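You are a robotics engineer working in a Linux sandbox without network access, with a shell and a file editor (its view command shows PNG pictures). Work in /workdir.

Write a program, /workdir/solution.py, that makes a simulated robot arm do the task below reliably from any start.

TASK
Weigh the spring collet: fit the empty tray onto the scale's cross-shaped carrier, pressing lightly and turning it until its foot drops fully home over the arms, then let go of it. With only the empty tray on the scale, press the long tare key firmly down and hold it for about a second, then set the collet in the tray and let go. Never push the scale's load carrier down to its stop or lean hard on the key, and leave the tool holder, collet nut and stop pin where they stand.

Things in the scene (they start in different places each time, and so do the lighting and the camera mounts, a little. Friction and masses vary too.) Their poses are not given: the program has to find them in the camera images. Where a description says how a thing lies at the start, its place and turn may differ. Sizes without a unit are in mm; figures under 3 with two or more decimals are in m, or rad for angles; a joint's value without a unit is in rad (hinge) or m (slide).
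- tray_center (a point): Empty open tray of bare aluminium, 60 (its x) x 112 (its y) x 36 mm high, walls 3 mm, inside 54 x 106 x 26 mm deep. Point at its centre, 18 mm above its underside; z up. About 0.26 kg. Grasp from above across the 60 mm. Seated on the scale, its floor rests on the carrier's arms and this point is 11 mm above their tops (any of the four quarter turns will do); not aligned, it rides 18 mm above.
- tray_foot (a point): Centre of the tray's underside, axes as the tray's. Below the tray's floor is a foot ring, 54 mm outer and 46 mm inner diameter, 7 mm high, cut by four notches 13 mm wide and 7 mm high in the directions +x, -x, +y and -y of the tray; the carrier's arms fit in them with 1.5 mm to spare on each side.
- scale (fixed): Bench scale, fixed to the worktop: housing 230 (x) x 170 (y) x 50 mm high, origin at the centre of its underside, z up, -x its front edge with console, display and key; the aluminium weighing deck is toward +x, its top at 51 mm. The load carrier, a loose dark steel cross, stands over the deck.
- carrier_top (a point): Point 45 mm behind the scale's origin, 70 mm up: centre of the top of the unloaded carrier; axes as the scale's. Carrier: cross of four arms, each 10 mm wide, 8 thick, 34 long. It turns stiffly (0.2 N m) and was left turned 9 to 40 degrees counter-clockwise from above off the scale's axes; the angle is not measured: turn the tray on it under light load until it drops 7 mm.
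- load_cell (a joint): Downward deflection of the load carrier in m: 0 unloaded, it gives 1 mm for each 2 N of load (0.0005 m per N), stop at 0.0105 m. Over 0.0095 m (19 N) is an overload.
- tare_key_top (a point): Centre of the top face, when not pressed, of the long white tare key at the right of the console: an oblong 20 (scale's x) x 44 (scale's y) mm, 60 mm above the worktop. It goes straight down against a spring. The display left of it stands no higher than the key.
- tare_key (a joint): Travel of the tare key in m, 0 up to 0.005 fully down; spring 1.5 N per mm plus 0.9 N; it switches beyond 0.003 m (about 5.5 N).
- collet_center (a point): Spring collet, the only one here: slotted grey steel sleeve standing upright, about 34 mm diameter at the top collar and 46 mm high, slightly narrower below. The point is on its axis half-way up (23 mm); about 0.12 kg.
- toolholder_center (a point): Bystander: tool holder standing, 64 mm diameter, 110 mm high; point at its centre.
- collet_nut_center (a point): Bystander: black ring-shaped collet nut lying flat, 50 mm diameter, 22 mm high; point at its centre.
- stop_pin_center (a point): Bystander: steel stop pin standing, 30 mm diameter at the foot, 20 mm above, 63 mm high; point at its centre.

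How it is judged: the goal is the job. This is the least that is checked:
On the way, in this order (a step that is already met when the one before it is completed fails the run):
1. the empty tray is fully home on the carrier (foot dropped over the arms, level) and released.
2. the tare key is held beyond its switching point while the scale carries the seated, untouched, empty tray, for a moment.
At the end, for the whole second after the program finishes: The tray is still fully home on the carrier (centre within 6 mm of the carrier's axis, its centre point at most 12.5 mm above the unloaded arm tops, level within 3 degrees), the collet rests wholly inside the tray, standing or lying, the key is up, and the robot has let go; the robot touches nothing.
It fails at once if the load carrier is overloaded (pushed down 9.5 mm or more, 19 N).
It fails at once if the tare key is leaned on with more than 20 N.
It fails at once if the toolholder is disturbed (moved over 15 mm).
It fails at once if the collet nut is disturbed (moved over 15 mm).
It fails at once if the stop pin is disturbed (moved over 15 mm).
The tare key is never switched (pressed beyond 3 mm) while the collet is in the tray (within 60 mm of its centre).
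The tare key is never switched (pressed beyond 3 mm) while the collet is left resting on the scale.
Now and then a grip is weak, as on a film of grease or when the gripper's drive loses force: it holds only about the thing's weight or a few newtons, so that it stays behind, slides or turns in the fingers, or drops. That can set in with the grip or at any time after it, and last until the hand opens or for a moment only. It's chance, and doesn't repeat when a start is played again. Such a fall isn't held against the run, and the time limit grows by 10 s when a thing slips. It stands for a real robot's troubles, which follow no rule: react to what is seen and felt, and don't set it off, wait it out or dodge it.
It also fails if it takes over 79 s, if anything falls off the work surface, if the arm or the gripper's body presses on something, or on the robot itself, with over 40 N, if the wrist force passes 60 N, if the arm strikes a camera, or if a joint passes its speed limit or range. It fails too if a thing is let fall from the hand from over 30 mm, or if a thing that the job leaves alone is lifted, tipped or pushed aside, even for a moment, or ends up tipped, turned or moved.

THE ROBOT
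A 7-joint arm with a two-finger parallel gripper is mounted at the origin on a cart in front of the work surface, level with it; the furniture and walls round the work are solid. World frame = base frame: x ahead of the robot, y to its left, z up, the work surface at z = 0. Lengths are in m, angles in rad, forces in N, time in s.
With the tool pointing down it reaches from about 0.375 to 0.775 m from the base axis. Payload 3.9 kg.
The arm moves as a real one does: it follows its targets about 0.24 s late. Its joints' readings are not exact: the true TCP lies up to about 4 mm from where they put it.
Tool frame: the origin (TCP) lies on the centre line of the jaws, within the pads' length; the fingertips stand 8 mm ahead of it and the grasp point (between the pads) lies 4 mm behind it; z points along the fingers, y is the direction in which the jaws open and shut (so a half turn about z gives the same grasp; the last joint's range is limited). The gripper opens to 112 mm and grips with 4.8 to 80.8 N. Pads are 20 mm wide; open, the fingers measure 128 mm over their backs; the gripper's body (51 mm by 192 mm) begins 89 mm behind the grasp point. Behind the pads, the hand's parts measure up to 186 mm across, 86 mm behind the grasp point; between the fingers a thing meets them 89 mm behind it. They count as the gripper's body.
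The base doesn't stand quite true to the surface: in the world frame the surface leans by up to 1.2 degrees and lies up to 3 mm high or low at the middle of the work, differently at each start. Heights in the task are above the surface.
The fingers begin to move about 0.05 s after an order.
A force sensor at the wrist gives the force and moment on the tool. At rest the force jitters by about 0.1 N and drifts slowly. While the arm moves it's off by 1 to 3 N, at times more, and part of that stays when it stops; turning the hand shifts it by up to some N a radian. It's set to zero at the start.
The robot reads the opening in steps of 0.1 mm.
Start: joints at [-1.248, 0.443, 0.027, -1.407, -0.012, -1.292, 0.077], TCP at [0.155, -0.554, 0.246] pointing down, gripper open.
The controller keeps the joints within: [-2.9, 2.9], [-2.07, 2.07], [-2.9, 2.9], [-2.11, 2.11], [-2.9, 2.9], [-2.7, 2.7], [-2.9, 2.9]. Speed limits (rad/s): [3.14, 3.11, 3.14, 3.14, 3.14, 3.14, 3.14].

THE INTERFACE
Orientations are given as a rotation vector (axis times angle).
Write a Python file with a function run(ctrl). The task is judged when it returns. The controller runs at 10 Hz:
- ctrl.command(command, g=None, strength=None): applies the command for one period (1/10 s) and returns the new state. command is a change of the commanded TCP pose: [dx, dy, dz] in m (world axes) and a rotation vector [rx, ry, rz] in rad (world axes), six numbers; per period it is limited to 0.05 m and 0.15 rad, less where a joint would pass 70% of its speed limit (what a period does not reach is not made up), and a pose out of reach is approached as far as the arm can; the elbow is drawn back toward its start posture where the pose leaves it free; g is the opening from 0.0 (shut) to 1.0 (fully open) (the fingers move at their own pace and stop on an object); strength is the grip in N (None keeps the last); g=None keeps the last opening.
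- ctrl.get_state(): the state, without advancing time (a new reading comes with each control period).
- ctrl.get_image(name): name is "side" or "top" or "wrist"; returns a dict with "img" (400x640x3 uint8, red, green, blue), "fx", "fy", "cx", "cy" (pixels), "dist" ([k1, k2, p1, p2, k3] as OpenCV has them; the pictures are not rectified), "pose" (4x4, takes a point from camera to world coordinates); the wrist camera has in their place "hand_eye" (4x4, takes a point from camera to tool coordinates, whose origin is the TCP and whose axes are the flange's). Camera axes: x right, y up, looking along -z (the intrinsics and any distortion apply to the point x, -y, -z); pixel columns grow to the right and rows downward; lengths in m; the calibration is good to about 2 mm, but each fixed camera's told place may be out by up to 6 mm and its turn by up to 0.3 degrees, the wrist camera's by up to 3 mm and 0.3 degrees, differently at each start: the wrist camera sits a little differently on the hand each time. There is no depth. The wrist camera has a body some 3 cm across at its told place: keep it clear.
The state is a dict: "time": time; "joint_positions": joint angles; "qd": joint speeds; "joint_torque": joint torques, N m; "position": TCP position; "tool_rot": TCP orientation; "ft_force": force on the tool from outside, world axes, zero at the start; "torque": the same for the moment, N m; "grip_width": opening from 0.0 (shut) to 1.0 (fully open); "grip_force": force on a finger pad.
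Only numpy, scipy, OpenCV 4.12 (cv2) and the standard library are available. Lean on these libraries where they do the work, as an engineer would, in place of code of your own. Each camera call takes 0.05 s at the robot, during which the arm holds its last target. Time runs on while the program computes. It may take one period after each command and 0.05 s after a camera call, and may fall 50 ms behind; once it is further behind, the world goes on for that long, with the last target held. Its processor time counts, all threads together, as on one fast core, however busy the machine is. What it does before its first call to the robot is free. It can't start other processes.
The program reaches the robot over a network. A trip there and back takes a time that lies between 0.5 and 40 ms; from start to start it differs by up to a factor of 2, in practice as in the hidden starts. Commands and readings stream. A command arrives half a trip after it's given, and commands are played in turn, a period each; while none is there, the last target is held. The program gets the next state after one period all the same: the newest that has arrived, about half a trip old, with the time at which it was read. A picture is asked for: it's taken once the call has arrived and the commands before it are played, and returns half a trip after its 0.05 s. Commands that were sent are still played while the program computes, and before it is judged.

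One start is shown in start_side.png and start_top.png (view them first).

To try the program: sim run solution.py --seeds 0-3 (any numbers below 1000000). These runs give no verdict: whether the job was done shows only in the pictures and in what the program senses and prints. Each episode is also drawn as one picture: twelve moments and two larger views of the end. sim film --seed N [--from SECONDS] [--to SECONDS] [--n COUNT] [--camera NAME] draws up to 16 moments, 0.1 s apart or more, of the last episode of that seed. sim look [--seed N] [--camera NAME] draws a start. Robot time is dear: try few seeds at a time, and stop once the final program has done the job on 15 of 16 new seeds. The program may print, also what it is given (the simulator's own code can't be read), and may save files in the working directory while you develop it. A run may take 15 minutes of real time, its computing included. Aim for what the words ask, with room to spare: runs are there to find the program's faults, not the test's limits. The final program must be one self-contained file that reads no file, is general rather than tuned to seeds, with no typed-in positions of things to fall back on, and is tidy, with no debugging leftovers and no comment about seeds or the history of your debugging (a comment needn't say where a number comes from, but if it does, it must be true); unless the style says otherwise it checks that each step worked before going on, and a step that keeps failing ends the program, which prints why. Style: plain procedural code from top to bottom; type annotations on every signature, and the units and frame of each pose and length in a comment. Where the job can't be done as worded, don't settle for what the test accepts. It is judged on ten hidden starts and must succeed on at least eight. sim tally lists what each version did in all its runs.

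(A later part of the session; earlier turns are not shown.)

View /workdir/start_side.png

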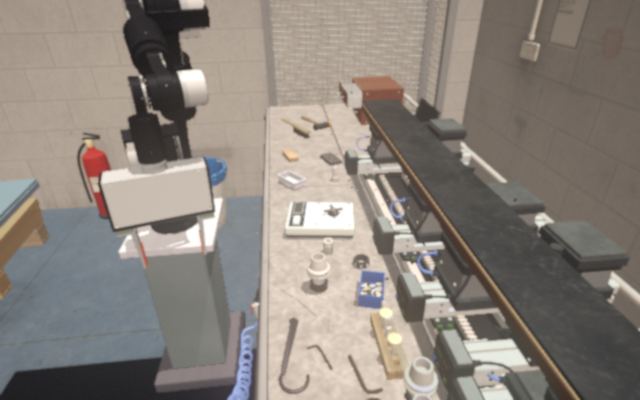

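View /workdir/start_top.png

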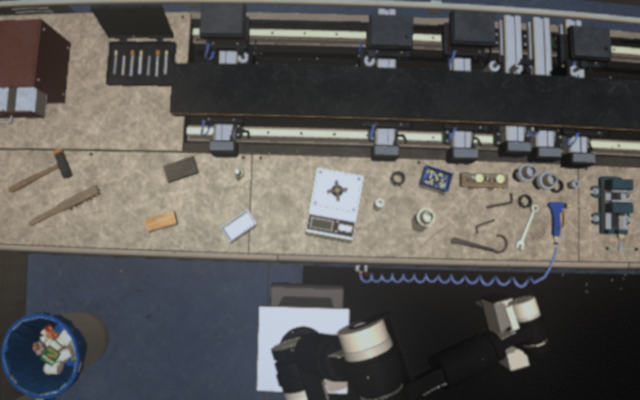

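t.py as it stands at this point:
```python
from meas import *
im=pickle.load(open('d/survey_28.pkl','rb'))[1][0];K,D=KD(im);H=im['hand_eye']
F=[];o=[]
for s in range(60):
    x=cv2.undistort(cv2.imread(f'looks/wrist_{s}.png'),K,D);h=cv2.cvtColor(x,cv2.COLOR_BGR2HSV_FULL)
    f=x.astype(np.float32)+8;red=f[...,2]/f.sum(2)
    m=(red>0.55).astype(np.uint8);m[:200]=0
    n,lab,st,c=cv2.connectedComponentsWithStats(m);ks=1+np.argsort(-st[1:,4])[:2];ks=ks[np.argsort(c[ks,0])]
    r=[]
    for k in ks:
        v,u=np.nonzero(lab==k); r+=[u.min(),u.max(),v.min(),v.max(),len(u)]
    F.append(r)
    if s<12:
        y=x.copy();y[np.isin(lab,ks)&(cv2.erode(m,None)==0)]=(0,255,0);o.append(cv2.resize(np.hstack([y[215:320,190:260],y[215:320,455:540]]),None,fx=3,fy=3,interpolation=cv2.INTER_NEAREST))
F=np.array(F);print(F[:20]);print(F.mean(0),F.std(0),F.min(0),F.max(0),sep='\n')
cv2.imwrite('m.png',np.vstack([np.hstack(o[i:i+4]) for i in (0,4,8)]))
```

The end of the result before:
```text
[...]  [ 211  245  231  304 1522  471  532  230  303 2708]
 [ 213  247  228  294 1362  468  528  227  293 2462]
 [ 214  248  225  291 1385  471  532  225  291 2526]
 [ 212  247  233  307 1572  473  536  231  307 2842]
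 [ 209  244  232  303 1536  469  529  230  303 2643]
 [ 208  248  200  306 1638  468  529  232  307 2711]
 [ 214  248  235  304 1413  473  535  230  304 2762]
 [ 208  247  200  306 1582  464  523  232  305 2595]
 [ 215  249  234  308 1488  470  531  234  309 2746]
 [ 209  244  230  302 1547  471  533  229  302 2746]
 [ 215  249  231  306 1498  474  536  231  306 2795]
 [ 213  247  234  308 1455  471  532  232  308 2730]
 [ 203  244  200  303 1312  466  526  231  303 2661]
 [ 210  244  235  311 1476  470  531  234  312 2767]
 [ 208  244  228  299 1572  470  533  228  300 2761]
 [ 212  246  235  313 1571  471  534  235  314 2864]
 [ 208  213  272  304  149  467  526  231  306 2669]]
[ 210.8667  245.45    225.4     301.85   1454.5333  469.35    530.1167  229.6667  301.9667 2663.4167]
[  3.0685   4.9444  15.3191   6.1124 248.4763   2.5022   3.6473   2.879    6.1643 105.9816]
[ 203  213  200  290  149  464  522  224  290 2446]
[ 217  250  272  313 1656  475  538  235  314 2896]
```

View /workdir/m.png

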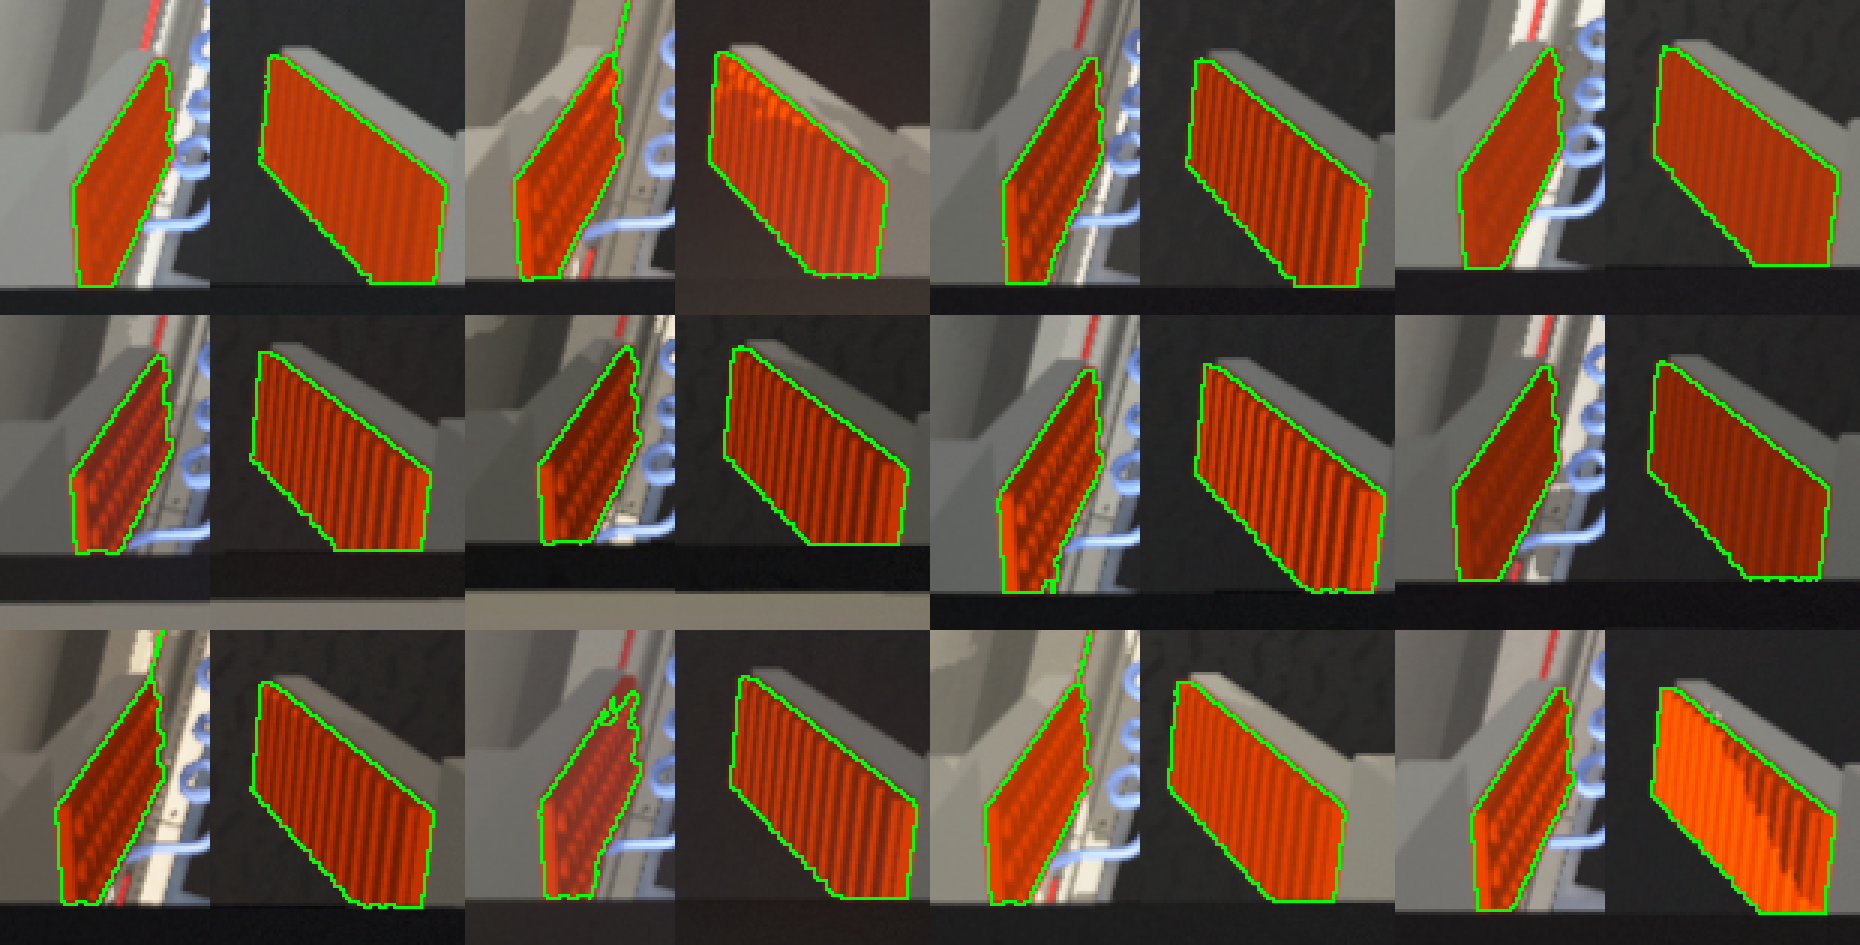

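```bash
cd /workdir; cat > part1.py <<'E'
"""Weigh the spring collet: seat the tray on the scale, tare, and set the collet in the tray.

Everything is found with the wrist camera, by fitting edge models to its pictures; every
contact is made by feel, with the wrist force sensor.

Lengths are in m, angles in rad, forces in N, times in s. A "pose" is the array
[x, y, z, roll, pitch, yaw] of a model's frame in the world frame. An "edge model" is an
N x 2 x 3 array of short segments in the model's frame, each with its brighter side on its
left as seen from above. A "yaw" of the hand is the heading of the tool's x axis in the world
frame, with the fingers pointing down.
"""
from dataclasses import dataclass
from typing import Any, NamedTuple, Optional, Sequence

import cv2
import numpy as np
from scipy.optimize import least_squares
from scipy.spatial.transform import Rotation

cv2.setNumThreads(1)

# The hand (m, tool frame).
FULL_OPENING = 0.112
FINGERTIP = 0.008           # fingertips ahead of the TCP
HAND_ROW = 286              # px; the hand's body hides the wrist picture below this row

# Heights above the work surface (m).
CONSOLE_TOP = 0.051
CARRIER_TOP = 0.070
KEY_TOP = 0.060
TRAY_HEIGHT = 0.036
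COLLET_HEIGHT = 0.046
HOLDER_HEIGHT = 0.110
NUT_HEIGHT = 0.022
PIN_HEIGHT = 0.063

# Places on the scale (m, scale's axes, from the centre of the console's black panel).
CARRIER_AT = np.array([0.124, 0.0, CARRIER_TOP - CONSOLE_TOP])
KEY_AT = np.array([0.0, -0.051, KEY_TOP - CONSOLE_TOP])
HOUSING_AT = np.array([0.079, 0.0, 0.0])

REACH = (0.36, 0.775)       # m from the base axis, fingers pointing down


class View(NamedTuple):
    """An undistorted wrist picture."""
    rgb: np.ndarray
    level: np.ndarray       # the channel in which edges are sought
    clear: np.ndarray       # 1 where the hand does not hide the scene
    matrix: np.ndarray      # 3 x 4, world point (m) to pixel
    eye: np.ndarray         # camera position (m, world frame)
    tool: np.ndarray        # 4 x 4, tool frame to world frame (m)


# ------------------------------------------------------------------------------ edge models

def polyline(corners: Sequence[Sequence[float]], spacing: float = 0.003) -> np.ndarray:
    """Edge model along the given corners (m, model frame)."""
    points = np.array(corners, float)
    pieces = []
    for start, end in zip(points[:-1], points[1:]):
        cuts = np.linspace(start, end, max(2, round(np.linalg.norm(end - start) / spacing) + 1))
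        pieces.append(np.stack([cuts[:-1], cuts[1:]], axis=1))
    return np.concatenate(pieces)


def oblong(size_x: float, size_y: float, centre: Sequence[float] = (0, 0, 0)) -> np.ndarray:
    """Edge model of a bright rectangle (m, model frame)."""
    signs = np.array([[1, 1, 0], [-1, 1, 0], [-1, -1, 0], [1, -1, 0], [1, 1, 0]])
    return polyline(signs * [size_x / 2, size_y / 2, 0] + centre)


def disc(diameter: float, z: float = 0.0) -> np.ndarray:
    """Edge model of a bright disc round the z axis (m, model frame)."""
    angles = np.linspace(0, 2 * np.pi, round(diameter * 1200) + 1)
    return polyline(np.c_[np.cos(angles), np.sin(angles), 0 * angles] * diameter / 2 + [0, 0, z])


def dark(model: np.ndarray) -> np.ndarray:
    """The same edges with the bright and dark sides swapped."""
    return model[:, ::-1]


def frame_of(pose: np.ndarray) -> np.ndarray:
    """4 x 4 transform (m) from the model's frame to the world frame."""
    frame = np.eye(4)
    frame[:3, :3] = Rotation.from_euler("xyz", pose[3:]).as_matrix()
    frame[:3, 3] = pose[:3]
    return frame


def carried(frame: np.ndarray, points: np.ndarray) -> np.ndarray:
    """Points (m) taken through a 4 x 4 transform or a 3 x 4 camera matrix."""
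    return points @ frame[:3, :3].T + frame[:3, 3]


def level_pose(point: Sequence[float], yaw: float = 0.0) -> np.ndarray:
    """Pose of a level model at a point (m, world frame)."""
    return np.array([*point, 0.0, 0.0, yaw])


# Each model's origin is the centre of the thing's top face; the scale's is on the console.
SCALE = np.concatenate([dark(oblong(0.052, 0.160)), oblong(0.020, 0.044, KEY_AT)])
CARRIER_ARM = dark(polyline([[0.020, -0.005, 0], [0.0335, -0.005, 0], [0.0335, 0.005, 0],
                             [0.020, 0.005, 0]], 0.0015))
CARRIER = np.concatenate([carried(frame_of(level_pose((0, 0, 0), k * np.pi / 2)), CARRIER_ARM)
                          for k in range(4)])
CARRIER_DOT = dark(dark(disc(0.008)))
TRAY = np.concatenate([oblong(0.112, 0.060), dark(oblong(0.106, 0.054))])   # x along its length
COLLET = np.concatenate([disc(0.034), dark(disc(0.017))])
HOLDER = np.concatenate([disc(0.038), dark(disc(0.030)), disc(0.0635, -0.037)])
NUT = np.concatenate([dark(disc(0.049)), disc(0.034)])
PIN = np.concatenate([disc(0.020), disc(0.030, -0.045)[::2]])


# ----------------------------------------------------------------------------------- vision

def pixels(matrix: np.ndarray, points: np.ndarray) -> np.ndarray:
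    """Pixel coordinates of points (m, world frame)."""
    image_points = carried(matrix, points)
    return image_points[..., :2] / image_points[..., 2:]


def sample(image: np.ndarray, where: np.ndarray) -> np.ndarray:
    """Image values at a 2-D array of pixel coordinates, zero outside the picture."""
    return cv2.remap(image, where.astype(np.float32), None, cv2.INTER_LINEAR)


def make_view(shot: dict, tool: np.ndarray, mount_shift: np.ndarray, opening: float) -> View:
    """View of a wrist picture taken at a tool frame (4 x 4, world) with a jaw opening (m).

    mount_shift (m, tool frame) corrects the camera's told place on the hand.
    """
    intrinsics = np.array([[shot["fx"], 0, shot["cx"]], [0, shot["fy"], shot["cy"]], [0, 0, 1]])
    rgb = cv2.undistort(shot["img"], intrinsics, np.array(shot["dist"])).astype(np.float32)
    mount = np.array(shot["hand_eye"], float)
    mount[:3, 3] += mount_shift
    camera = tool @ mount
    matrix = intrinsics @ np.diag([1, -1, -1]) @ np.linalg.inv(camera)[:3]
    clear = np.zeros(rgb.shape[:2], np.float32)
    clear[3:HAND_ROW, 3:-3] = 1
    for side in (-1, 1):
        finger = np.array([[x, side * (opening / 2 + y), z] for x in (-0.012, 0.012) for y, z in
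                           ((-0.001, 0.010), (0.010, 0.010), (0.020, -0.030), (-0.001, -0.080),
                            (0.020, -0.080))])
        outline = np.round(pixels(matrix, carried(tool, finger))).astype(np.int32)
        cv2.fillConvexPoly(clear, cv2.convexHull(outline), 0)
    level = cv2.GaussianBlur(cv2.cvtColor(rgb, cv2.COLOR_RGB2GRAY), (0, 0), 0.6)
    return View(rgb, level, clear, matrix, camera[:3, 3], tool)


def by_redness(view: View) -> View:
    """The view with edges sought in colour: the pads and the carrier's dot show bright."""
    red, _, blue = cv2.split(cv2.GaussianBlur(view.rgb, (0, 0), 0.6))
    return view._replace(level=np.maximum(255 * (red - blue) / (red + blue + 20), 0) + 40)


def edge_profiles(view: View, edges: np.ndarray, span: int
                  ) -> tuple[np.ndarray, np.ndarray, np.ndarray, np.ndarray]:
    """Look across each edge (m, world frame), span pixels to either side in half-pixel steps.

    Gives the edges' middles and normals in the picture, the relative rise in brightness per
    pixel at each step, and which edges are in sight.
    """
    ends = pixels(view.matrix, edges)
    middles, along = ends.mean(axis=1), ends[:, 1] - ends[:, 0]
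    normals = along[:, ::-1] * [1, -1] / np.linalg.norm(along, axis=1, keepdims=True)
    steps = np.arange(-2 * span - 1, 2 * span + 2) / 2
    across = middles[:, None] + steps[:, None] * normals[:, None]
    levels = sample(view.level, across)
    rises = (levels[:, 2:] - levels[:, :-2]) / (levels.mean(axis=1, keepdims=True) + 15)
    return middles, normals, rises, sample(view.clear, across).min(axis=1) > 0.99


def support(views: Sequence[View], model: np.ndarray, pose: np.ndarray) -> float:
    """How well the views bear out a model at a pose: 1 if all edges in sight are sharp."""
    edges = carried(frame_of(pose), model)
    total, count = 0.0, 0
    for view in views:
        _, _, rises, in_sight = edge_profiles(view, edges, 1)
        total += np.clip(rises[in_sight, 1:-1].max(axis=1) / 0.08, -0.5, 1).sum()
        count += in_sight.sum()
    return total / max(count, 0.5 * len(model))


def fit(views: Sequence[View], model: np.ndarray, guess: np.ndarray, doubt: Sequence[float],
        spans: Sequence[int] = (4, 2, 2)) -> np.ndarray:
    """Pose that lays a model on the views' edges; doubt (m, rad) is the guess's uncertainty."""
    doubt = np.array(doubt)
    free = doubt > 0
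    change = np.zeros(free.sum())

    def pose_of(scaled: np.ndarray) -> np.ndarray:
        pose = guess.copy()
        pose[free] += scaled * doubt[free]
        return pose

    def misfit(scaled: np.ndarray) -> np.ndarray:
        frame = frame_of(pose_of(scaled))
        gaps = [weight * ((pixels(matrix, carried(frame, points)) - found) * normals).sum(axis=1)
                for matrix, points, found, normals, weight in matches]
        return np.concatenate([*gaps, scaled])

    for span in spans:
        matches = []
        edges = carried(frame_of(pose_of(change)), model)
        for view in views:
            middles, normals, rises, in_sight = edge_profiles(view, edges, span)
            peak = rises[:, 1:-1].argmax(axis=1) + 1
            before, top, after = (rises[np.arange(len(peak)), peak + k] for k in (-1, 0, 1))
            good = in_sight & (top > 0.025) & (top >= before) & (top >= after)
            offset = (peak - 2 * span + (after - before) / (4 * top - 2 * (before + after) + 1e-9)) / 2
            matches.append((view.matrix, model.mean(axis=1)[good],
                            (middles + offset[:, None] * normals)[good], normals[good],
                            np.minimum(top[good] / 0.08, 1)))
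        change = least_squares(misfit, change, loss="soft_l1", f_scale=0.3, max_nfev=8).x
    return pose_of(change)


def match_peaks(view: View, model: np.ndarray, centre: np.ndarray, half_size: Sequence[float],
                yaws: np.ndarray, cell: float, count: int) -> list[np.ndarray]:
    """Poses at which a model's top edges best match one view, on a level grid of cells (m).

    The grid reaches half_size (m, world x and y) to either side of centre (m, world frame).
    """
    top = model[np.abs(model[:, 0, 2]) < 1e-6][..., :2]
    rim = int(np.linalg.norm(top, axis=2).max() / cell) + 2
    cells = np.round(np.array(half_size) / cell).astype(int)
    corner = centre[:2] - (cells + rim) * cell
    plane = view.matrix @ np.array([[cell, 0, corner[0]], [0, cell, corner[1]],
                                    [0, 0, centre[2]], [0, 0, 1]])
    level, clear = (cv2.warpPerspective(image, plane, 2 * (cells + rim) + 1,
                                        flags=cv2.INTER_LINEAR | cv2.WARP_INVERSE_MAP)
                    for image in (view.level, view.clear))
    level = cv2.GaussianBlur(np.log(level + 15), (0, 0), 0.6)
    slope = np.dstack([cv2.Sobel(level, -1, 1, 0), cv2.Sobel(level, -1, 0, 1)]) / 8
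    slope *= (cv2.erode(clear, None) / (np.linalg.norm(slope, axis=2) + 0.05))[..., None]
    scores = []
    for yaw in yaws:
        turned = top @ frame_of(level_pose((0, 0, 0), yaw))[:2, :2].T
        column, row = np.round(turned.mean(axis=1) / cell + rim).astype(int).T
        template = np.zeros((2 * rim + 1, 2 * rim + 1, 2), np.float32)
        np.add.at(template, (row, column), (turned[:, 1] - turned[:, 0])[:, ::-1] * [-1, 1])
        scores.append(cv2.matchTemplate(slope, template, cv2.TM_CCORR))
    best, best_yaw = np.max(scores, axis=0), yaws[np.argmax(scores, axis=0)]
    rows, columns = np.nonzero((best == cv2.dilate(best, np.ones((7, 7)))) & (best > 0))
    return [level_pose(centre + [*(np.array([columns[i], rows[i]]) - cells) * cell, 0],
                       best_yaw[rows[i], columns[i]])
            for i in np.argsort(-best[rows, columns])[:count]]


def find(views: Sequence[View], model: np.ndarray, height: float, yaws: np.ndarray,
         taken: Sequence[np.ndarray] = ()) -> tuple[np.ndarray, float]:
    """Best pose, and its support, of a model whose top is about height (m) above the surface.

    taken lists outlines (m, world x and y) of other things, inside which it cannot stand.
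    """
    ranked = []
    for view in views:
        below = np.array([view.eye[0] - 0.06, view.eye[1], height])
        for peak in match_peaks(view, model, below, (0.17, 0.24), yaws, 0.002, 8):
            if np.hypot(*peak[:2]) > REACH[1] or any(gap(o, peak[:2]) < 0 for o in taken):
                continue
            sight = np.r_[(view.eye - peak[:3]) / (view.eye[2] - height), 0, 0, 0]
            ranked.append(max(((support(views, model, pose), tuple(pose)) for pose in
                               peak + np.arange(-0.012, 0.0121, 0.003)[:, None] * sight)))
    doubt = (0.01, 0.01, 0.01, 0, 0, 0.1 * (len(yaws) > 1))
    poses = [fit(views, model, np.array(pose), doubt, (3, 2)) for _, pose in sorted(ranked)[-3:]]
    return max(((pose, support(views, model, pose)) for pose in poses),
               key=lambda found: found[1], default=(level_pose((0, 0, 0)), 0.0))


def gap(outline: np.ndarray, point: np.ndarray) -> float:
    """Distance (m) from an outline to a point (both m, world x and y), negative inside."""
    return -cv2.pointPolygonTest((1000 * outline).astype(np.float32), tuple(1000.0 * point), True) / 1000


def footprint(model: np.ndarray, pose: np.ndarray) -> np.ndarray:
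    """Outline (m, world x and y) of a convex edge model at a pose."""
    return carried(frame_of(pose), model[:, 0])[:, :2]
E
cat > t_survey.py <<'E'
from part1 import *
import pickle,time,sys
np.set_printoptions(precision=4,suppress=True,linewidth=160)
def toolT(st):
    T=np.eye(4);T[:3,:3]=Rotation.from_rotvec(st['tool_rot']).as_matrix();T[:3,3]=st['position'];return T
def draw(img,v,model,pose,col=(0,255,0)):
    for a in pixels(v.matrix,carried(frame_of(pose),model)).mean(1): cv2.circle(img,tuple(np.round(a).astype(int)),0,col,-1)
if __name__=='__main__':
  rows=[]
  for s in (0,6,11,20,23,25,27,28,39,44):
    t=time.process_time()
    V=[make_view(x,toolT(x['state']),np.zeros(3),0) for x in pickle.load(open(f'd/survey_{s}.pkl','rb'))[1]]
    one=np.zeros(1);F={}
    F['scale']=(SCALE,*find(V,SCALE,CONSOLE_TOP,np.radians(np.arange(-24,25,2.))))
    sc=F['scale'][1];tk=[footprint(oblong(.23,.17,HOUSING_AT),sc)]
    F['tray']=(TRAY,*find(V,TRAY,TRAY_HEIGHT,np.radians(np.arange(-90,90,4.)),tk));tk.append(footprint(oblong(.112,.06),F['tray'][1]))
    for n,m,h,d in (('holder',HOLDER,HOLDER_HEIGHT,.064),('nut',NUT,NUT_HEIGHT,.05),('collet',COLLET,COLLET_HEIGHT,.034),('pin',PIN,PIN_HEIGHT,.03)):
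        F[n]=(m,*find(V,m,h,one,tk));tk.append(footprint(disc(d),F[n][1]))
    t=time.process_time()-t
    c=level_pose(carried(frame_of(sc),CARRIER_AT))
    dot=fit([by_redness(v) for v in V],CARRIER_DOT,c,(.01,.01,.01,0,0,0));print('  dot',carried(np.linalg.inv(frame_of(sc)),dot[:3]),support([by_redness(v) for v in V],CARRIER_DOT,dot))
    key=fit(V,oblong(.02,.044),level_pose(carried(frame_of(sc),KEY_AT),sc[5]),(.01,.01,.01,0,0,0));print('  key',carried(np.linalg.inv(frame_of(sc)),key[:3]))
    ys=sc[5]+np.radians(np.arange(0,50,2.));sp=[support(V,CARRIER,level_pose(dot[:3],y)) for y in ys]
    cr=fit(V,CARRIER,level_pose(dot[:3],ys[np.argmax(sp)]),(.001,.001,.001,0,0,.1),(2,2));F['car']=(CARRIER,cr,support(V,CARRIER,cr))
    print(s,round(t,2),' '.join(f'{n} {p[:3]} {np.degrees(p[5]):.1f} s={q:.2f}' for n,(m,p,q) in F.items()))
    ims=[]
    for v in V[::-1]:
        img=np.ascontiguousarray(v.rgb[...,::-1].astype(np.uint8)); img[v.clear==0]//=2
        for n,(m,p,q) in F.items(): draw(img,v,m,p,(0,0,255) if n in('collet','tray') else (0,255,0))
        ims.append(img[:300])
    rows.append(np.hstack(ims))
  cv2.imwrite('m0.png',np.vstack(rows[:5]));cv2.imwrite('m24.png',np.vstack(rows[5:]))
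E
python3 t_survey.py
```

View /workdir/m0.png

```text
  dot [ 0.1231 -0.0007  0.0193] 1.0
  key [-0.0004 -0.0498  0.0072]
0 1.41 scale [ 0.4798 -0.0556  0.0521] -11.2 s=1.00 tray [0.5367 0.3334 0.0472] 33.8 s=0.84 holder [ 0.6047 -0.2508  0.107 ] 0.0 s=0.88 nut [ 0.5852 -0.3254  0.0138] 0.0 s=0.69 collet [ 0.479  -0.2017  0.0404] 0.0 s=0.81 pin [0.5998 0.2679 0.0755] 0.0 s=0.73 car [ 0.6001 -0.0802  0.0693] 22.7 s=0.91
  dot [ 0.1237 -0.0005  0.0182] 1.0
  key [-0.     -0.0493  0.0095]
6 1.37 scale [ 0.4381 -0.1369  0.0531] -3.0 s=1.00 tray [ 0.3817 -0.3798  0.0292] 68.1 s=0.77 holder [ 0.4865 -0.341   0.1113] 0.0 s=0.88 nut [ 0.5775 -0.3269  0.0129] 0.0 s=0.70 collet [0.4546 0.343  0.052 ] 0.0 s=0.81 pin [ 0.6012 -0.4274  0.0489] 0.0 s=0.67 car [ 0.5615 -0.1438  0.0681] 36.5 s=0.94
  dot [ 0.1238 -0.0005  0.0232] 1.0
  key [ 0.0009 -0.0499  0.011 ]
11 1.38 scale [ 0.4178 -0.0714  0.0413] -11.0 s=0.95 tray [ 0.4078 -0.4313  0.0367] 83.5 s=0.92 holder [ 0.5739 -0.3032  0.1065] 0.0 s=0.92 nut [ 0.5491 -0.381   0.0175] 0.0 s=0.59 collet [0.4141 0.379  0.0391] 0.0 s=0.97 pin [0.6126 0.3191 0.0584] 0.0 s=0.78 car [ 0.5393 -0.0957  0.0625] 1.9 s=0.95
  dot [0.1233 0.0005 0.0219] 1.0
  key [-0.0004 -0.0509  0.0083]
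20 1.36 scale [ 0.45   -0.0717  0.05  ] 0.2 s=1.00 tray [ 0.4209 -0.3669  0.0375] -30.5 s=0.64 holder [ 0.5791 -0.2842  0.1125] 0.0 s=0.85 nut [ 0.6121 -0.4393  0.0124] 0.0 s=0.70 collet [0.4712 0.3374 0.0427] 0.0 s=0.89 pin [0.6113 0.2831 0.0633] 0.0 s=0.85 car [ 0.5729 -0.0705  0.0705] 21.6 s=0.88
  dot [0.1242 0.0001 0.0238] 1.0
  key [-0.0001 -0.0497  0.0099]
23 1.35 scale [ 0.4472 -0.0083  0.0508] -9.3 s=1.00 tray [0.4787 0.2314 0.0395] -12.5 s=0.86 holder [ 0.5934 -0.2809  0.1166] 0.0 s=0.86 nut [ 0.6131 -0.4425 -0.0005] 0.0 s=0.67 collet [ 0.6323 -0.4295  0.019 ] 0.0 s=0.55 pin [0.6292 0.2552 0.0698] 0.0 s=0.74 car [ 0.5694 -0.0284  0.0719] 19.3 s=0.84
  dot [ 0.1235 -0.0002  0.0192] 1.0
  key [ 0.0007 -0.0498  0.0095]
25 1.38 scale [ 0.459  -0.0897  0.0497] -3.1 s=1.00 tray [ 0.4886 -0.2541  0.0334] -1.7 s=0.92 holder [ 0.6057 -0.299   0.1065] 0.0 s=0.90 nut [ 0.6503 -0.3557  0.0137] 0.0 s=0.64 collet [0.4461 0.2616 0.0461] 0.0 s=0.95 pin [0.5854 0.2673 0.0641] 0.0 s=0.80 car [ 0.582  -0.0967  0.0662] 5.2 s=0.94
  dot [ 0.1227 -0.0006  0.0224] 1.0
  key [-0.0007 -0.0509  0.0083]
27 1.38 scale [0.4475 0.0731 0.0509] -4.2 s=1.00 tray [ 0.4502 -0.2352  0.0327] -71.3 s=0.82 holder [ 0.6134 -0.262   0.1081] 0.0 s=0.88 nut [ 0.61   -0.4387  0.0187] 0.0 s=0.66 collet [0.5614 0.2101 0.0478] 0.0 s=0.88 pin [0.606  0.2506 0.0737] 0.0 s=0.67 car [0.5699 0.0638 0.0716] 33.6 s=0.78
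  dot [ 0.1225 -0.0005  0.0227] 1.0
  key [ 0.0004 -0.0505  0.0091]
28 1.34 scale [0.4845 0.0447 0.0507] -10.9 s=1.00 tray [0.5594 0.3847 0.0425] -58.6 s=0.85 holder [ 0.5869 -0.2188  0.1107] 0.0 s=0.88 nut [ 0.6313 -0.3455  0.0204] 0.0 s=0.77 collet [ 0.4039 -0.2458  0.0418] 0.0 s=0.78 pin [0.6157 0.2964 0.0702] 0.0 s=0.67 car [0.6044 0.0212 0.0723] -1.4 s=0.67
  dot [ 0.1229 -0.001   0.0207] 1.0
  key [-0.0006 -0.0504  0.0073]
39 1.34 scale [ 0.4459 -0.034   0.0496] -4.5 s=1.00 tray [ 0.4031 -0.2246  0.0301] -34.4 s=0.79 holder [ 0.5805 -0.3055  0.1052] 0.0 s=0.85 nut [ 0.499  -0.3253  0.0091] 0.0 s=0.71 collet [0.4913 0.4018 0.0556] 0.0 s=0.87 pin [ 0.6284 -0.4617  0.0496] 0.0 s=0.68 car [ 0.5681 -0.0441  0.0682] 22.0 s=0.81
  dot [0.1231 0.0003 0.0199] 1.0
  key [ 0.0003 -0.0502  0.0099]
44 1.34 scale [ 0.4409 -0.1385  0.0506] 10.4 s=1.00 tray [0.5443 0.2827 0.0333] 32.9 s=0.90 holder [ 0.6055 -0.2633  0.1125] 0.0 s=0.88 nut [ 0.6168 -0.3485  0.0038] 0.0 s=0.70 collet [ 0.5136 -0.2989  0.0471] 0.0 s=0.95 pin [0.619  0.2386 0.0651] 0.0 s=0.73 car [ 0.5618 -0.1159  0.0687] 24.0 s=0.93
```

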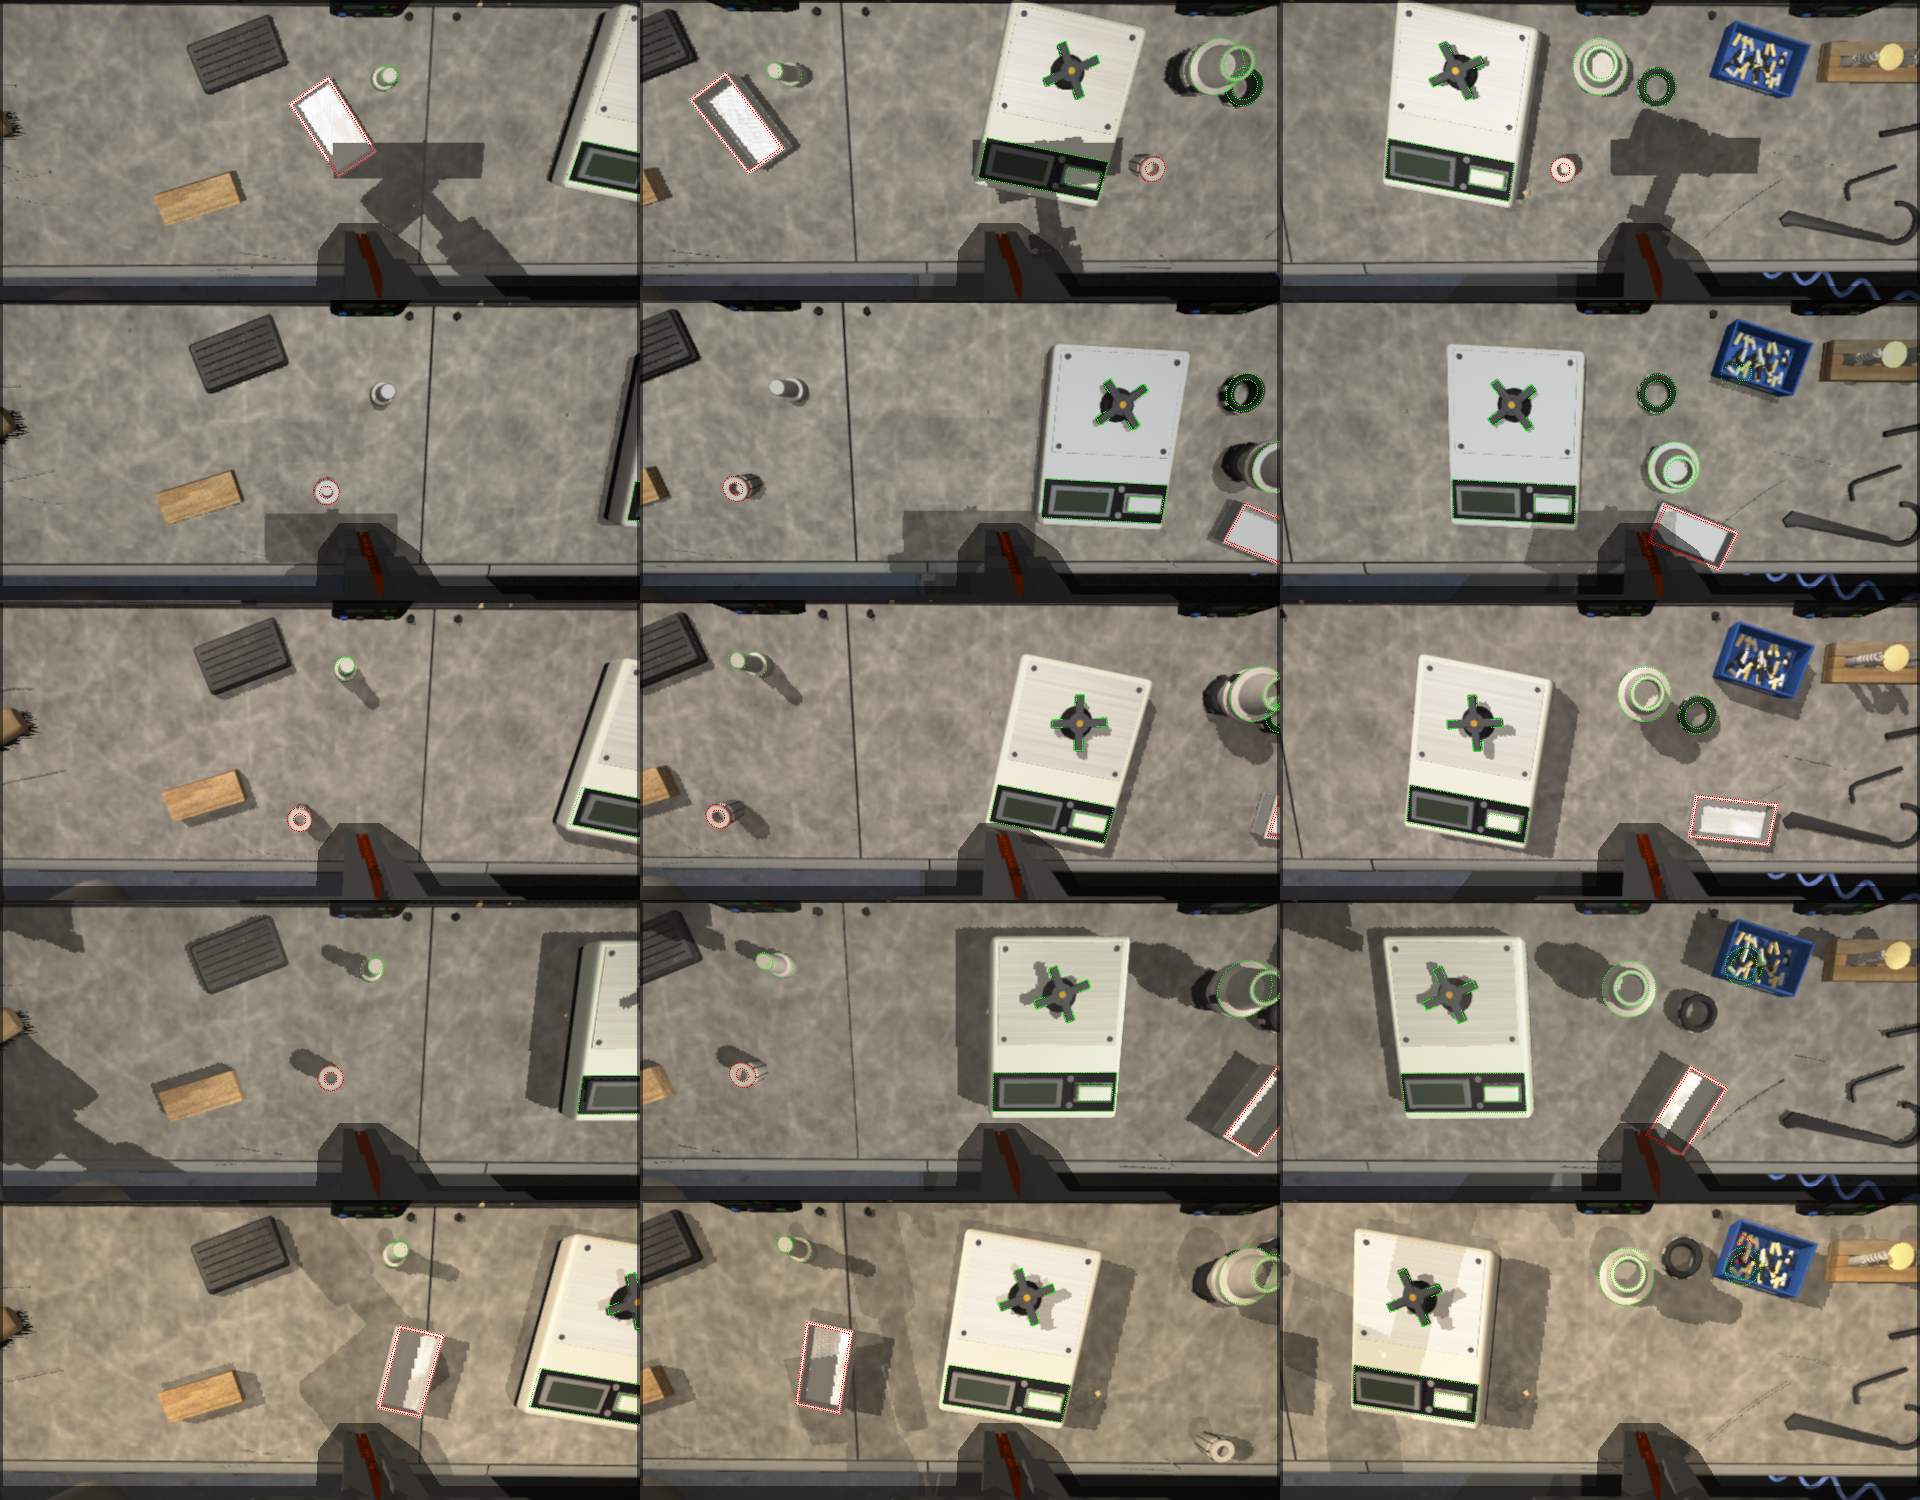

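```bash
cd /workdir; python3 - <<'E'
s=open('part1.py').read()
a=s.index('def support(');b=s.index('def fit(')
s=s[:a]+'''def support(views: Sequence[View], model: np.ndarray, pose: np.ndarray) -> float:
    """How well the views bear out a model at a pose: 1 if all edges in sight are sharp and true."""
    edges = carried(frame_of(pose), model)
    total, count = 0.0, 0
    for view in views:
        middles, normals = edges_in_picture(view, edges)
        across = middles[:, None] + np.array([-0.7, 0, 0.7])[:, None] * normals[:, None]
        slope = sample(view.slope, across)
        agreement = (slope * normals[:, None]).sum(axis=2) / np.hypot(np.linalg.norm(slope, axis=2), 0.02)
        in_sight = sample(view.clear, across).min(axis=1) > 0.99
        total += (np.maximum(agreement[in_sight].max(axis=1), 0) ** 6).sum()
        count += in_sight.sum()
    return total / max(count, 0.5 * len(model))


'''+s[b:]
a=s.index('def edge_profiles(');b=s.index('def support(')
s=s[:a]+'''def edges_in_picture(view: View, edges: np.ndarray) -> tuple[np.ndarray, np.ndarray]:
    """Middles (px) of edges (m, world frame) in a view, and unit normals to their bright side."""
    ends = pixels(view.matrix, edges)
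    along = ends[:, 1] - ends[:, 0]
    return ends.mean(axis=1), along[:, ::-1] * [1, -1] / np.linalg.norm(along, axis=1, keepdims=True)


def nearest_edges(view: View, edges: np.ndarray, span: int) -> tuple[np.ndarray, np.ndarray, np.ndarray]:
    """Seek each edge (m, world frame) up to span pixels to either side of where it should be.

    Gives where it was found (px), its normal, and a weight that is 0 if it was not found.
    """
    middles, normals = edges_in_picture(view, edges)
    steps = np.arange(-2 * span - 1, 2 * span + 2) / 2
    across = middles[:, None] + steps[:, None] * normals[:, None]
    levels = sample(view.level, across)
    rises = (levels[:, 2:] - levels[:, :-2]) / (levels.mean(axis=1, keepdims=True) + 15)
    peak = rises[:, 1:-1].argmax(axis=1) + 1
    before, top, after = (rises[np.arange(len(peak)), peak + k] for k in (-1, 0, 1))
    found = (top > 0.025) & (top >= before) & (top >= after)
    found &= sample(view.clear, across).min(axis=1) > 0.99
    offset = steps[peak + 1] + found * (after - before) / (8 * top - 4 * (before + after) + 1e-9)
    return middles + offset[:, None] * normals, normals, found * np.minimum(top / 0.08, 1)


'''+s[b:]
a=s.index('    def misfit(');b=s.index('def match_peaks(')
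s=s[:a]+'''    def misfit(scaled: np.ndarray) -> np.ndarray:
        points = carried(frame_of(pose_of(scaled)), model.mean(axis=1))
        gaps = [weights * ((pixels(view.matrix, points) - found) * normals).sum(axis=1)
                for view, (found, normals, weights) in zip(views, matches)]
        return np.concatenate([*gaps, scaled])

    for span in spans:
        edges = carried(frame_of(pose_of(change)), model)
        matches = [nearest_edges(view, edges, span) for view in views]
        change = least_squares(misfit, change, loss="soft_l1", f_scale=0.3, max_nfev=10).x
    return pose_of(change)


'''+s[b:]
s=s.replace('''    clear: np.ndarray ''','''    slope: np.ndarray       # its relative gradient, per pixel
    clear: np.ndarray ''')
s=s.replace('View(rgb, level, clear','View(rgb, level, slope_of(level), clear')
s=s.replace('''    return view._replace(level=np.maximum(255 * (red - blue) / (red + blue + 20), 0) + 40)''','''    level = np.maximum(255 * (red - blue) / (red + blue + 20), 0) + 40
    return view._replace(level=level, slope=slope_of(level))''')
s=s.replace('def make_view(','''def slope_of(level: np.ndarray) -> np.ndarray:
    """Relative gradient of an image, per pixel: much the same in light and in shade."""
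    logarithm = cv2.log(level + 15)
    return cv2.merge([cv2.Sobel(logarithm, -1, 1, 0, scale=1 / 8), cv2.Sobel(logarithm, -1, 0, 1, scale=1 / 8)])


def make_view(''')
s=s.replace('''    level = cv2.GaussianBlur(np.log(level + 15), (0, 0), 0.6)
    slope = np.dstack([cv2.Sobel(level, -1, 1, 0), cv2.Sobel(level, -1, 0, 1)]) / 8
''','''    slope = slope_of(cv2.GaussianBlur(level, (0, 0), 0.6))
''')
s=s.replace('(0.17, 0.24), yaws','(0.17, 0.30), yaws').replace('dark(dark(disc(0.008)))','disc(0.008)').replace('[0.124, 0.0,','[0.1235, 0.0,').replace('-0.051, KEY','-0.050, KEY')
s=s.replace('NUT = np.concatenate([dark(disc(0.049)), disc(0.034)])','NUT = np.concatenate([dark(disc(0.049)), disc(0.031)[::3]])')
open('part1.py','w').write(s)
E
python3 t_survey.py | grep -v '^  '
cat > t_pad.py <<'E'
from t_survey import *
im=pickle.load(open('d/survey_28.pkl','rb'))[1][0]
T=np.diag([1.,-1,-1,1])
def pads(a,zt,zb,t):
    w=.056
    r=polyline([[0.002,w+t,zb],[a,w+t,zb],[a,w+t,zt]],.002)
    r=np.concatenate([r,polyline([[a,w,zt],[-a,w,zt]],.002)])
    return np.concatenate([r,dark(r*[1,-1,1])])
V=[]
for s in range(60):
    im['img']=cv2.imread(f'looks/wrist_{s}.png')[...,::-1].copy();v=by_redness(make_view(im,T,np.zeros(3),.112));V.append(v._replace(clear=np.ones_like(v.clear)))
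g=np.array([.009,.006,-.05,.002]);p0=np.array([0,0,0,np.pi,0,0.])
for it in range(5):
    m=pads(*g);P=[fit([v],m,p0,(.005,.005,.005,0,0,0),(10,5,2)) for v in V];P=np.array(P)
    print(g,P.mean(0)[:3],P.std(0)[:3],np.abs(P[:,:3]).max(0),np.percentile([support([v],m,p) for v,p in zip(V,P)],[0,10,50]))
    P[:,:3]-=P[:,:3].mean(0)
    M=[nearest_edges(v,carried(frame_of(p),m),4) for v,p in zip(V,P)]
    n=len(m)
    def res(d):
        mm=pads(*g).mean(1).copy();e=1e-6
        J=[(pads(*(g+e*k)).mean(1)-mm)/e for k in np.eye(4)];mm=mm+sum(j*x for j,x in zip(J,d))
        return np.concatenate([w*((pixels(v.matrix,carried(frame_of(p),mm))-f)*nn).sum(1) for v,p,(f,nn,w) in zip(V,P,M)])
    r=least_squares(res,np.zeros(4),x_scale=.001,loss='soft_l1',f_scale=.3);g=g+r.x;print('  rms',np.median(np.abs(r.fun)))
o=[]
for v,p in list(zip(V,P))[:20]:
    y=np.ascontiguousarray(v.rgb[...,::-1].astype(np.uint8));draw(y,v,pads(*g),p);o.append(cv2.resize(np.hstack([y[215:320,190:260],y[215:320,455:540]]),None,fx=2.4,fy=2.4,interpolation=cv2.INTER_NEAREST))
cv2.imwrite('m.png',np.vstack([np.hstack(o[i:i+5]) for i in (0,5,10,15)]))
E
python3 t_pad.py
```

View /workdir/m.png

```text
0 1.53 scale [ 0.4797 -0.0558  0.0516] -11.1 s=0.96 tray [0.5367 0.3334 0.0472] 33.7 s=0.77 holder [ 0.6047 -0.2508  0.107 ] 0.0 s=0.80 nut [ 0.5849 -0.3249  0.0144] 0.0 s=0.71 collet [ 0.4792 -0.2017  0.0406] 0.0 s=0.71 pin [0.5998 0.2679 0.0755] 0.0 s=0.69 car [ 0.6001 -0.0802  0.0692] 22.7 s=0.76
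6 1.52 scale [ 0.4382 -0.1369  0.0535] -3.0 s=0.95 tray [ 0.3817 -0.3798  0.0292] 68.1 s=0.65 holder [ 0.4865 -0.341   0.1113] 0.0 s=0.82 nut [ 0.577  -0.3252  0.0182] 0.0 s=0.78 collet [0.4546 0.343  0.052 ] 0.0 s=0.69 pin [0.58   0.2687 0.0732] 0.0 s=0.56 car [ 0.5615 -0.1438  0.0681] 36.5 s=0.79
11 1.49 scale [ 0.418  -0.0718  0.0425] -10.9 s=0.95 tray [ 0.4071 -0.4321  0.034 ] 83.5 s=0.88 holder [ 0.5739 -0.3032  0.1065] 0.0 s=0.82 nut [ 0.5494 -0.3791  0.0223] 0.0 s=0.70 collet [0.4139 0.3791 0.0387] 0.0 s=0.84 pin [0.6126 0.3187 0.0592] 0.0 s=0.74 car [ 0.5393 -0.0957  0.0624] 2.0 s=0.78
20 1.46 scale [ 0.45   -0.0718  0.0499] 0.2 s=0.96 tray [ 0.4206 -0.3668  0.0374] -30.4 s=0.68 holder [ 0.5791 -0.2842  0.1125] 0.0 s=0.78 nut [ 0.5516 -0.3808  0.0167] 0.0 s=0.69 collet [0.4712 0.3374 0.0427] 0.0 s=0.77 pin [0.6113 0.2831 0.0633] 0.0 s=0.70 car [ 0.573  -0.0706  0.0702] 21.6 s=0.72
23 1.44 scale [ 0.4473 -0.0085  0.0518] -9.3 s=0.96 tray [0.4787 0.2314 0.0395] -12.5 s=0.80 holder [ 0.5934 -0.2809  0.1166] 0.0 s=0.77 nut [ 0.6202 -0.3551  0.0315] 0.0 s=0.70 collet [ 0.3417 -0.5287  0.0766] 0.0 s=0.50 pin [0.6292 0.2552 0.0699] 0.0 s=0.67 car [ 0.5693 -0.0283  0.0722] 19.6 s=0.71
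25 1.54 scale [ 0.459  -0.0898  0.0499] -3.1 s=0.96 tray [ 0.4886 -0.2541  0.0334] -1.7 s=0.82 holder [ 0.6057 -0.299   0.1065] 0.0 s=0.83 nut [ 0.654  -0.3591  0.0119] 0.0 s=0.63 collet [0.4461 0.2616 0.0461] 0.0 s=0.83 pin [0.5854 0.2673 0.0641] 0.0 s=0.73 car [ 0.582  -0.0967  0.0661] 5.2 s=0.78
27 1.55 scale [0.4475 0.0726 0.0508] -4.3 s=0.95 tray [ 0.4502 -0.2352  0.0326] -71.3 s=0.75 holder [ 0.6134 -0.2621  0.108 ] 0.0 s=0.81 nut [ 0.6089 -0.3388  0.0166] 0.0 s=0.63 collet [0.5614 0.2101 0.0478] 0.0 s=0.70 pin [0.6061 0.2506 0.0732] 0.0 s=0.63 car [0.5699 0.0638 0.0717] 33.5 s=0.67
28 1.5 scale [0.4845 0.0444 0.0509] -10.9 s=0.95 tray [0.5594 0.3847 0.0425] -58.6 s=0.78 holder [ 0.5869 -0.2188  0.1106] 0.0 s=0.81 nut [ 0.6337 -0.3501  0.017 ] 0.0 s=0.73 collet [ 0.4032 -0.2463  0.0409] 0.0 s=0.64 pin [0.6158 0.2967 0.0696] 0.0 s=0.63 car [0.6043 0.0211 0.072 ] -1.2 s=0.65
39 1.52 scale [ 0.4457 -0.0343  0.049 ] -4.5 s=0.96 tray [ 0.4031 -0.2247  0.0301] -34.4 s=0.74 holder [ 0.5805 -0.3055  0.1052] 0.0 s=0.77 nut [ 0.4985 -0.3251  0.0113] 0.0 s=0.75 collet [0.4913 0.4018 0.0556] 0.0 s=0.76 pin [0.5803 0.2488 0.0737] 0.0 s=0.63 car [ 0.5681 -0.0441  0.0682] 22.0 s=0.74
44 1.58 scale [ 0.4409 -0.1387  0.0504] 10.4 s=0.96 tray [0.5443 0.2827 0.0333] 32.9 s=0.85 holder [ 0.6055 -0.2633  0.1125] 0.0 s=0.80 nut [ 0.6162 -0.3478  0.0217] 0.0 s=0.67 collet [ 0.5136 -0.2989  0.0471] 0.0 s=0.84 pin [0.619  0.2386 0.0651] 0.0 s=0.68 car [ 0.5618 -0.1159  0.0686] 24.0 s=0.78
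[ 0.009  0.006 -0.05   0.002] [ 0.0013  0.0006 -0.0006] [0.0014 0.0011 0.0016] [0.0039 0.0032 0.0037] [0.8832 0.9039 0.9165]
Traceback (most recent call last):
  File "/workdir/t_pad.py", line 23, in <module>
    r=least_squares(res,np.zeros(4),x_scale=.001,loss='soft_l1',f_scale=.3);g=g+r.x;print('  rms',np.median(np.abs(r.fun)))
  File "/workdir/t_pad.py", line 21, in res
    J=[(pads(*(g+e*k)).mean(1)-mm)/e for k in np.eye(4)];mm=mm+sum(j*x for j,x in zip(J,d))
        ~~~~~~~~~~~~~~~~~~~~~~^~~
ValueError: operands could not be broadcast together with shapes (82,3) (80,3)
```

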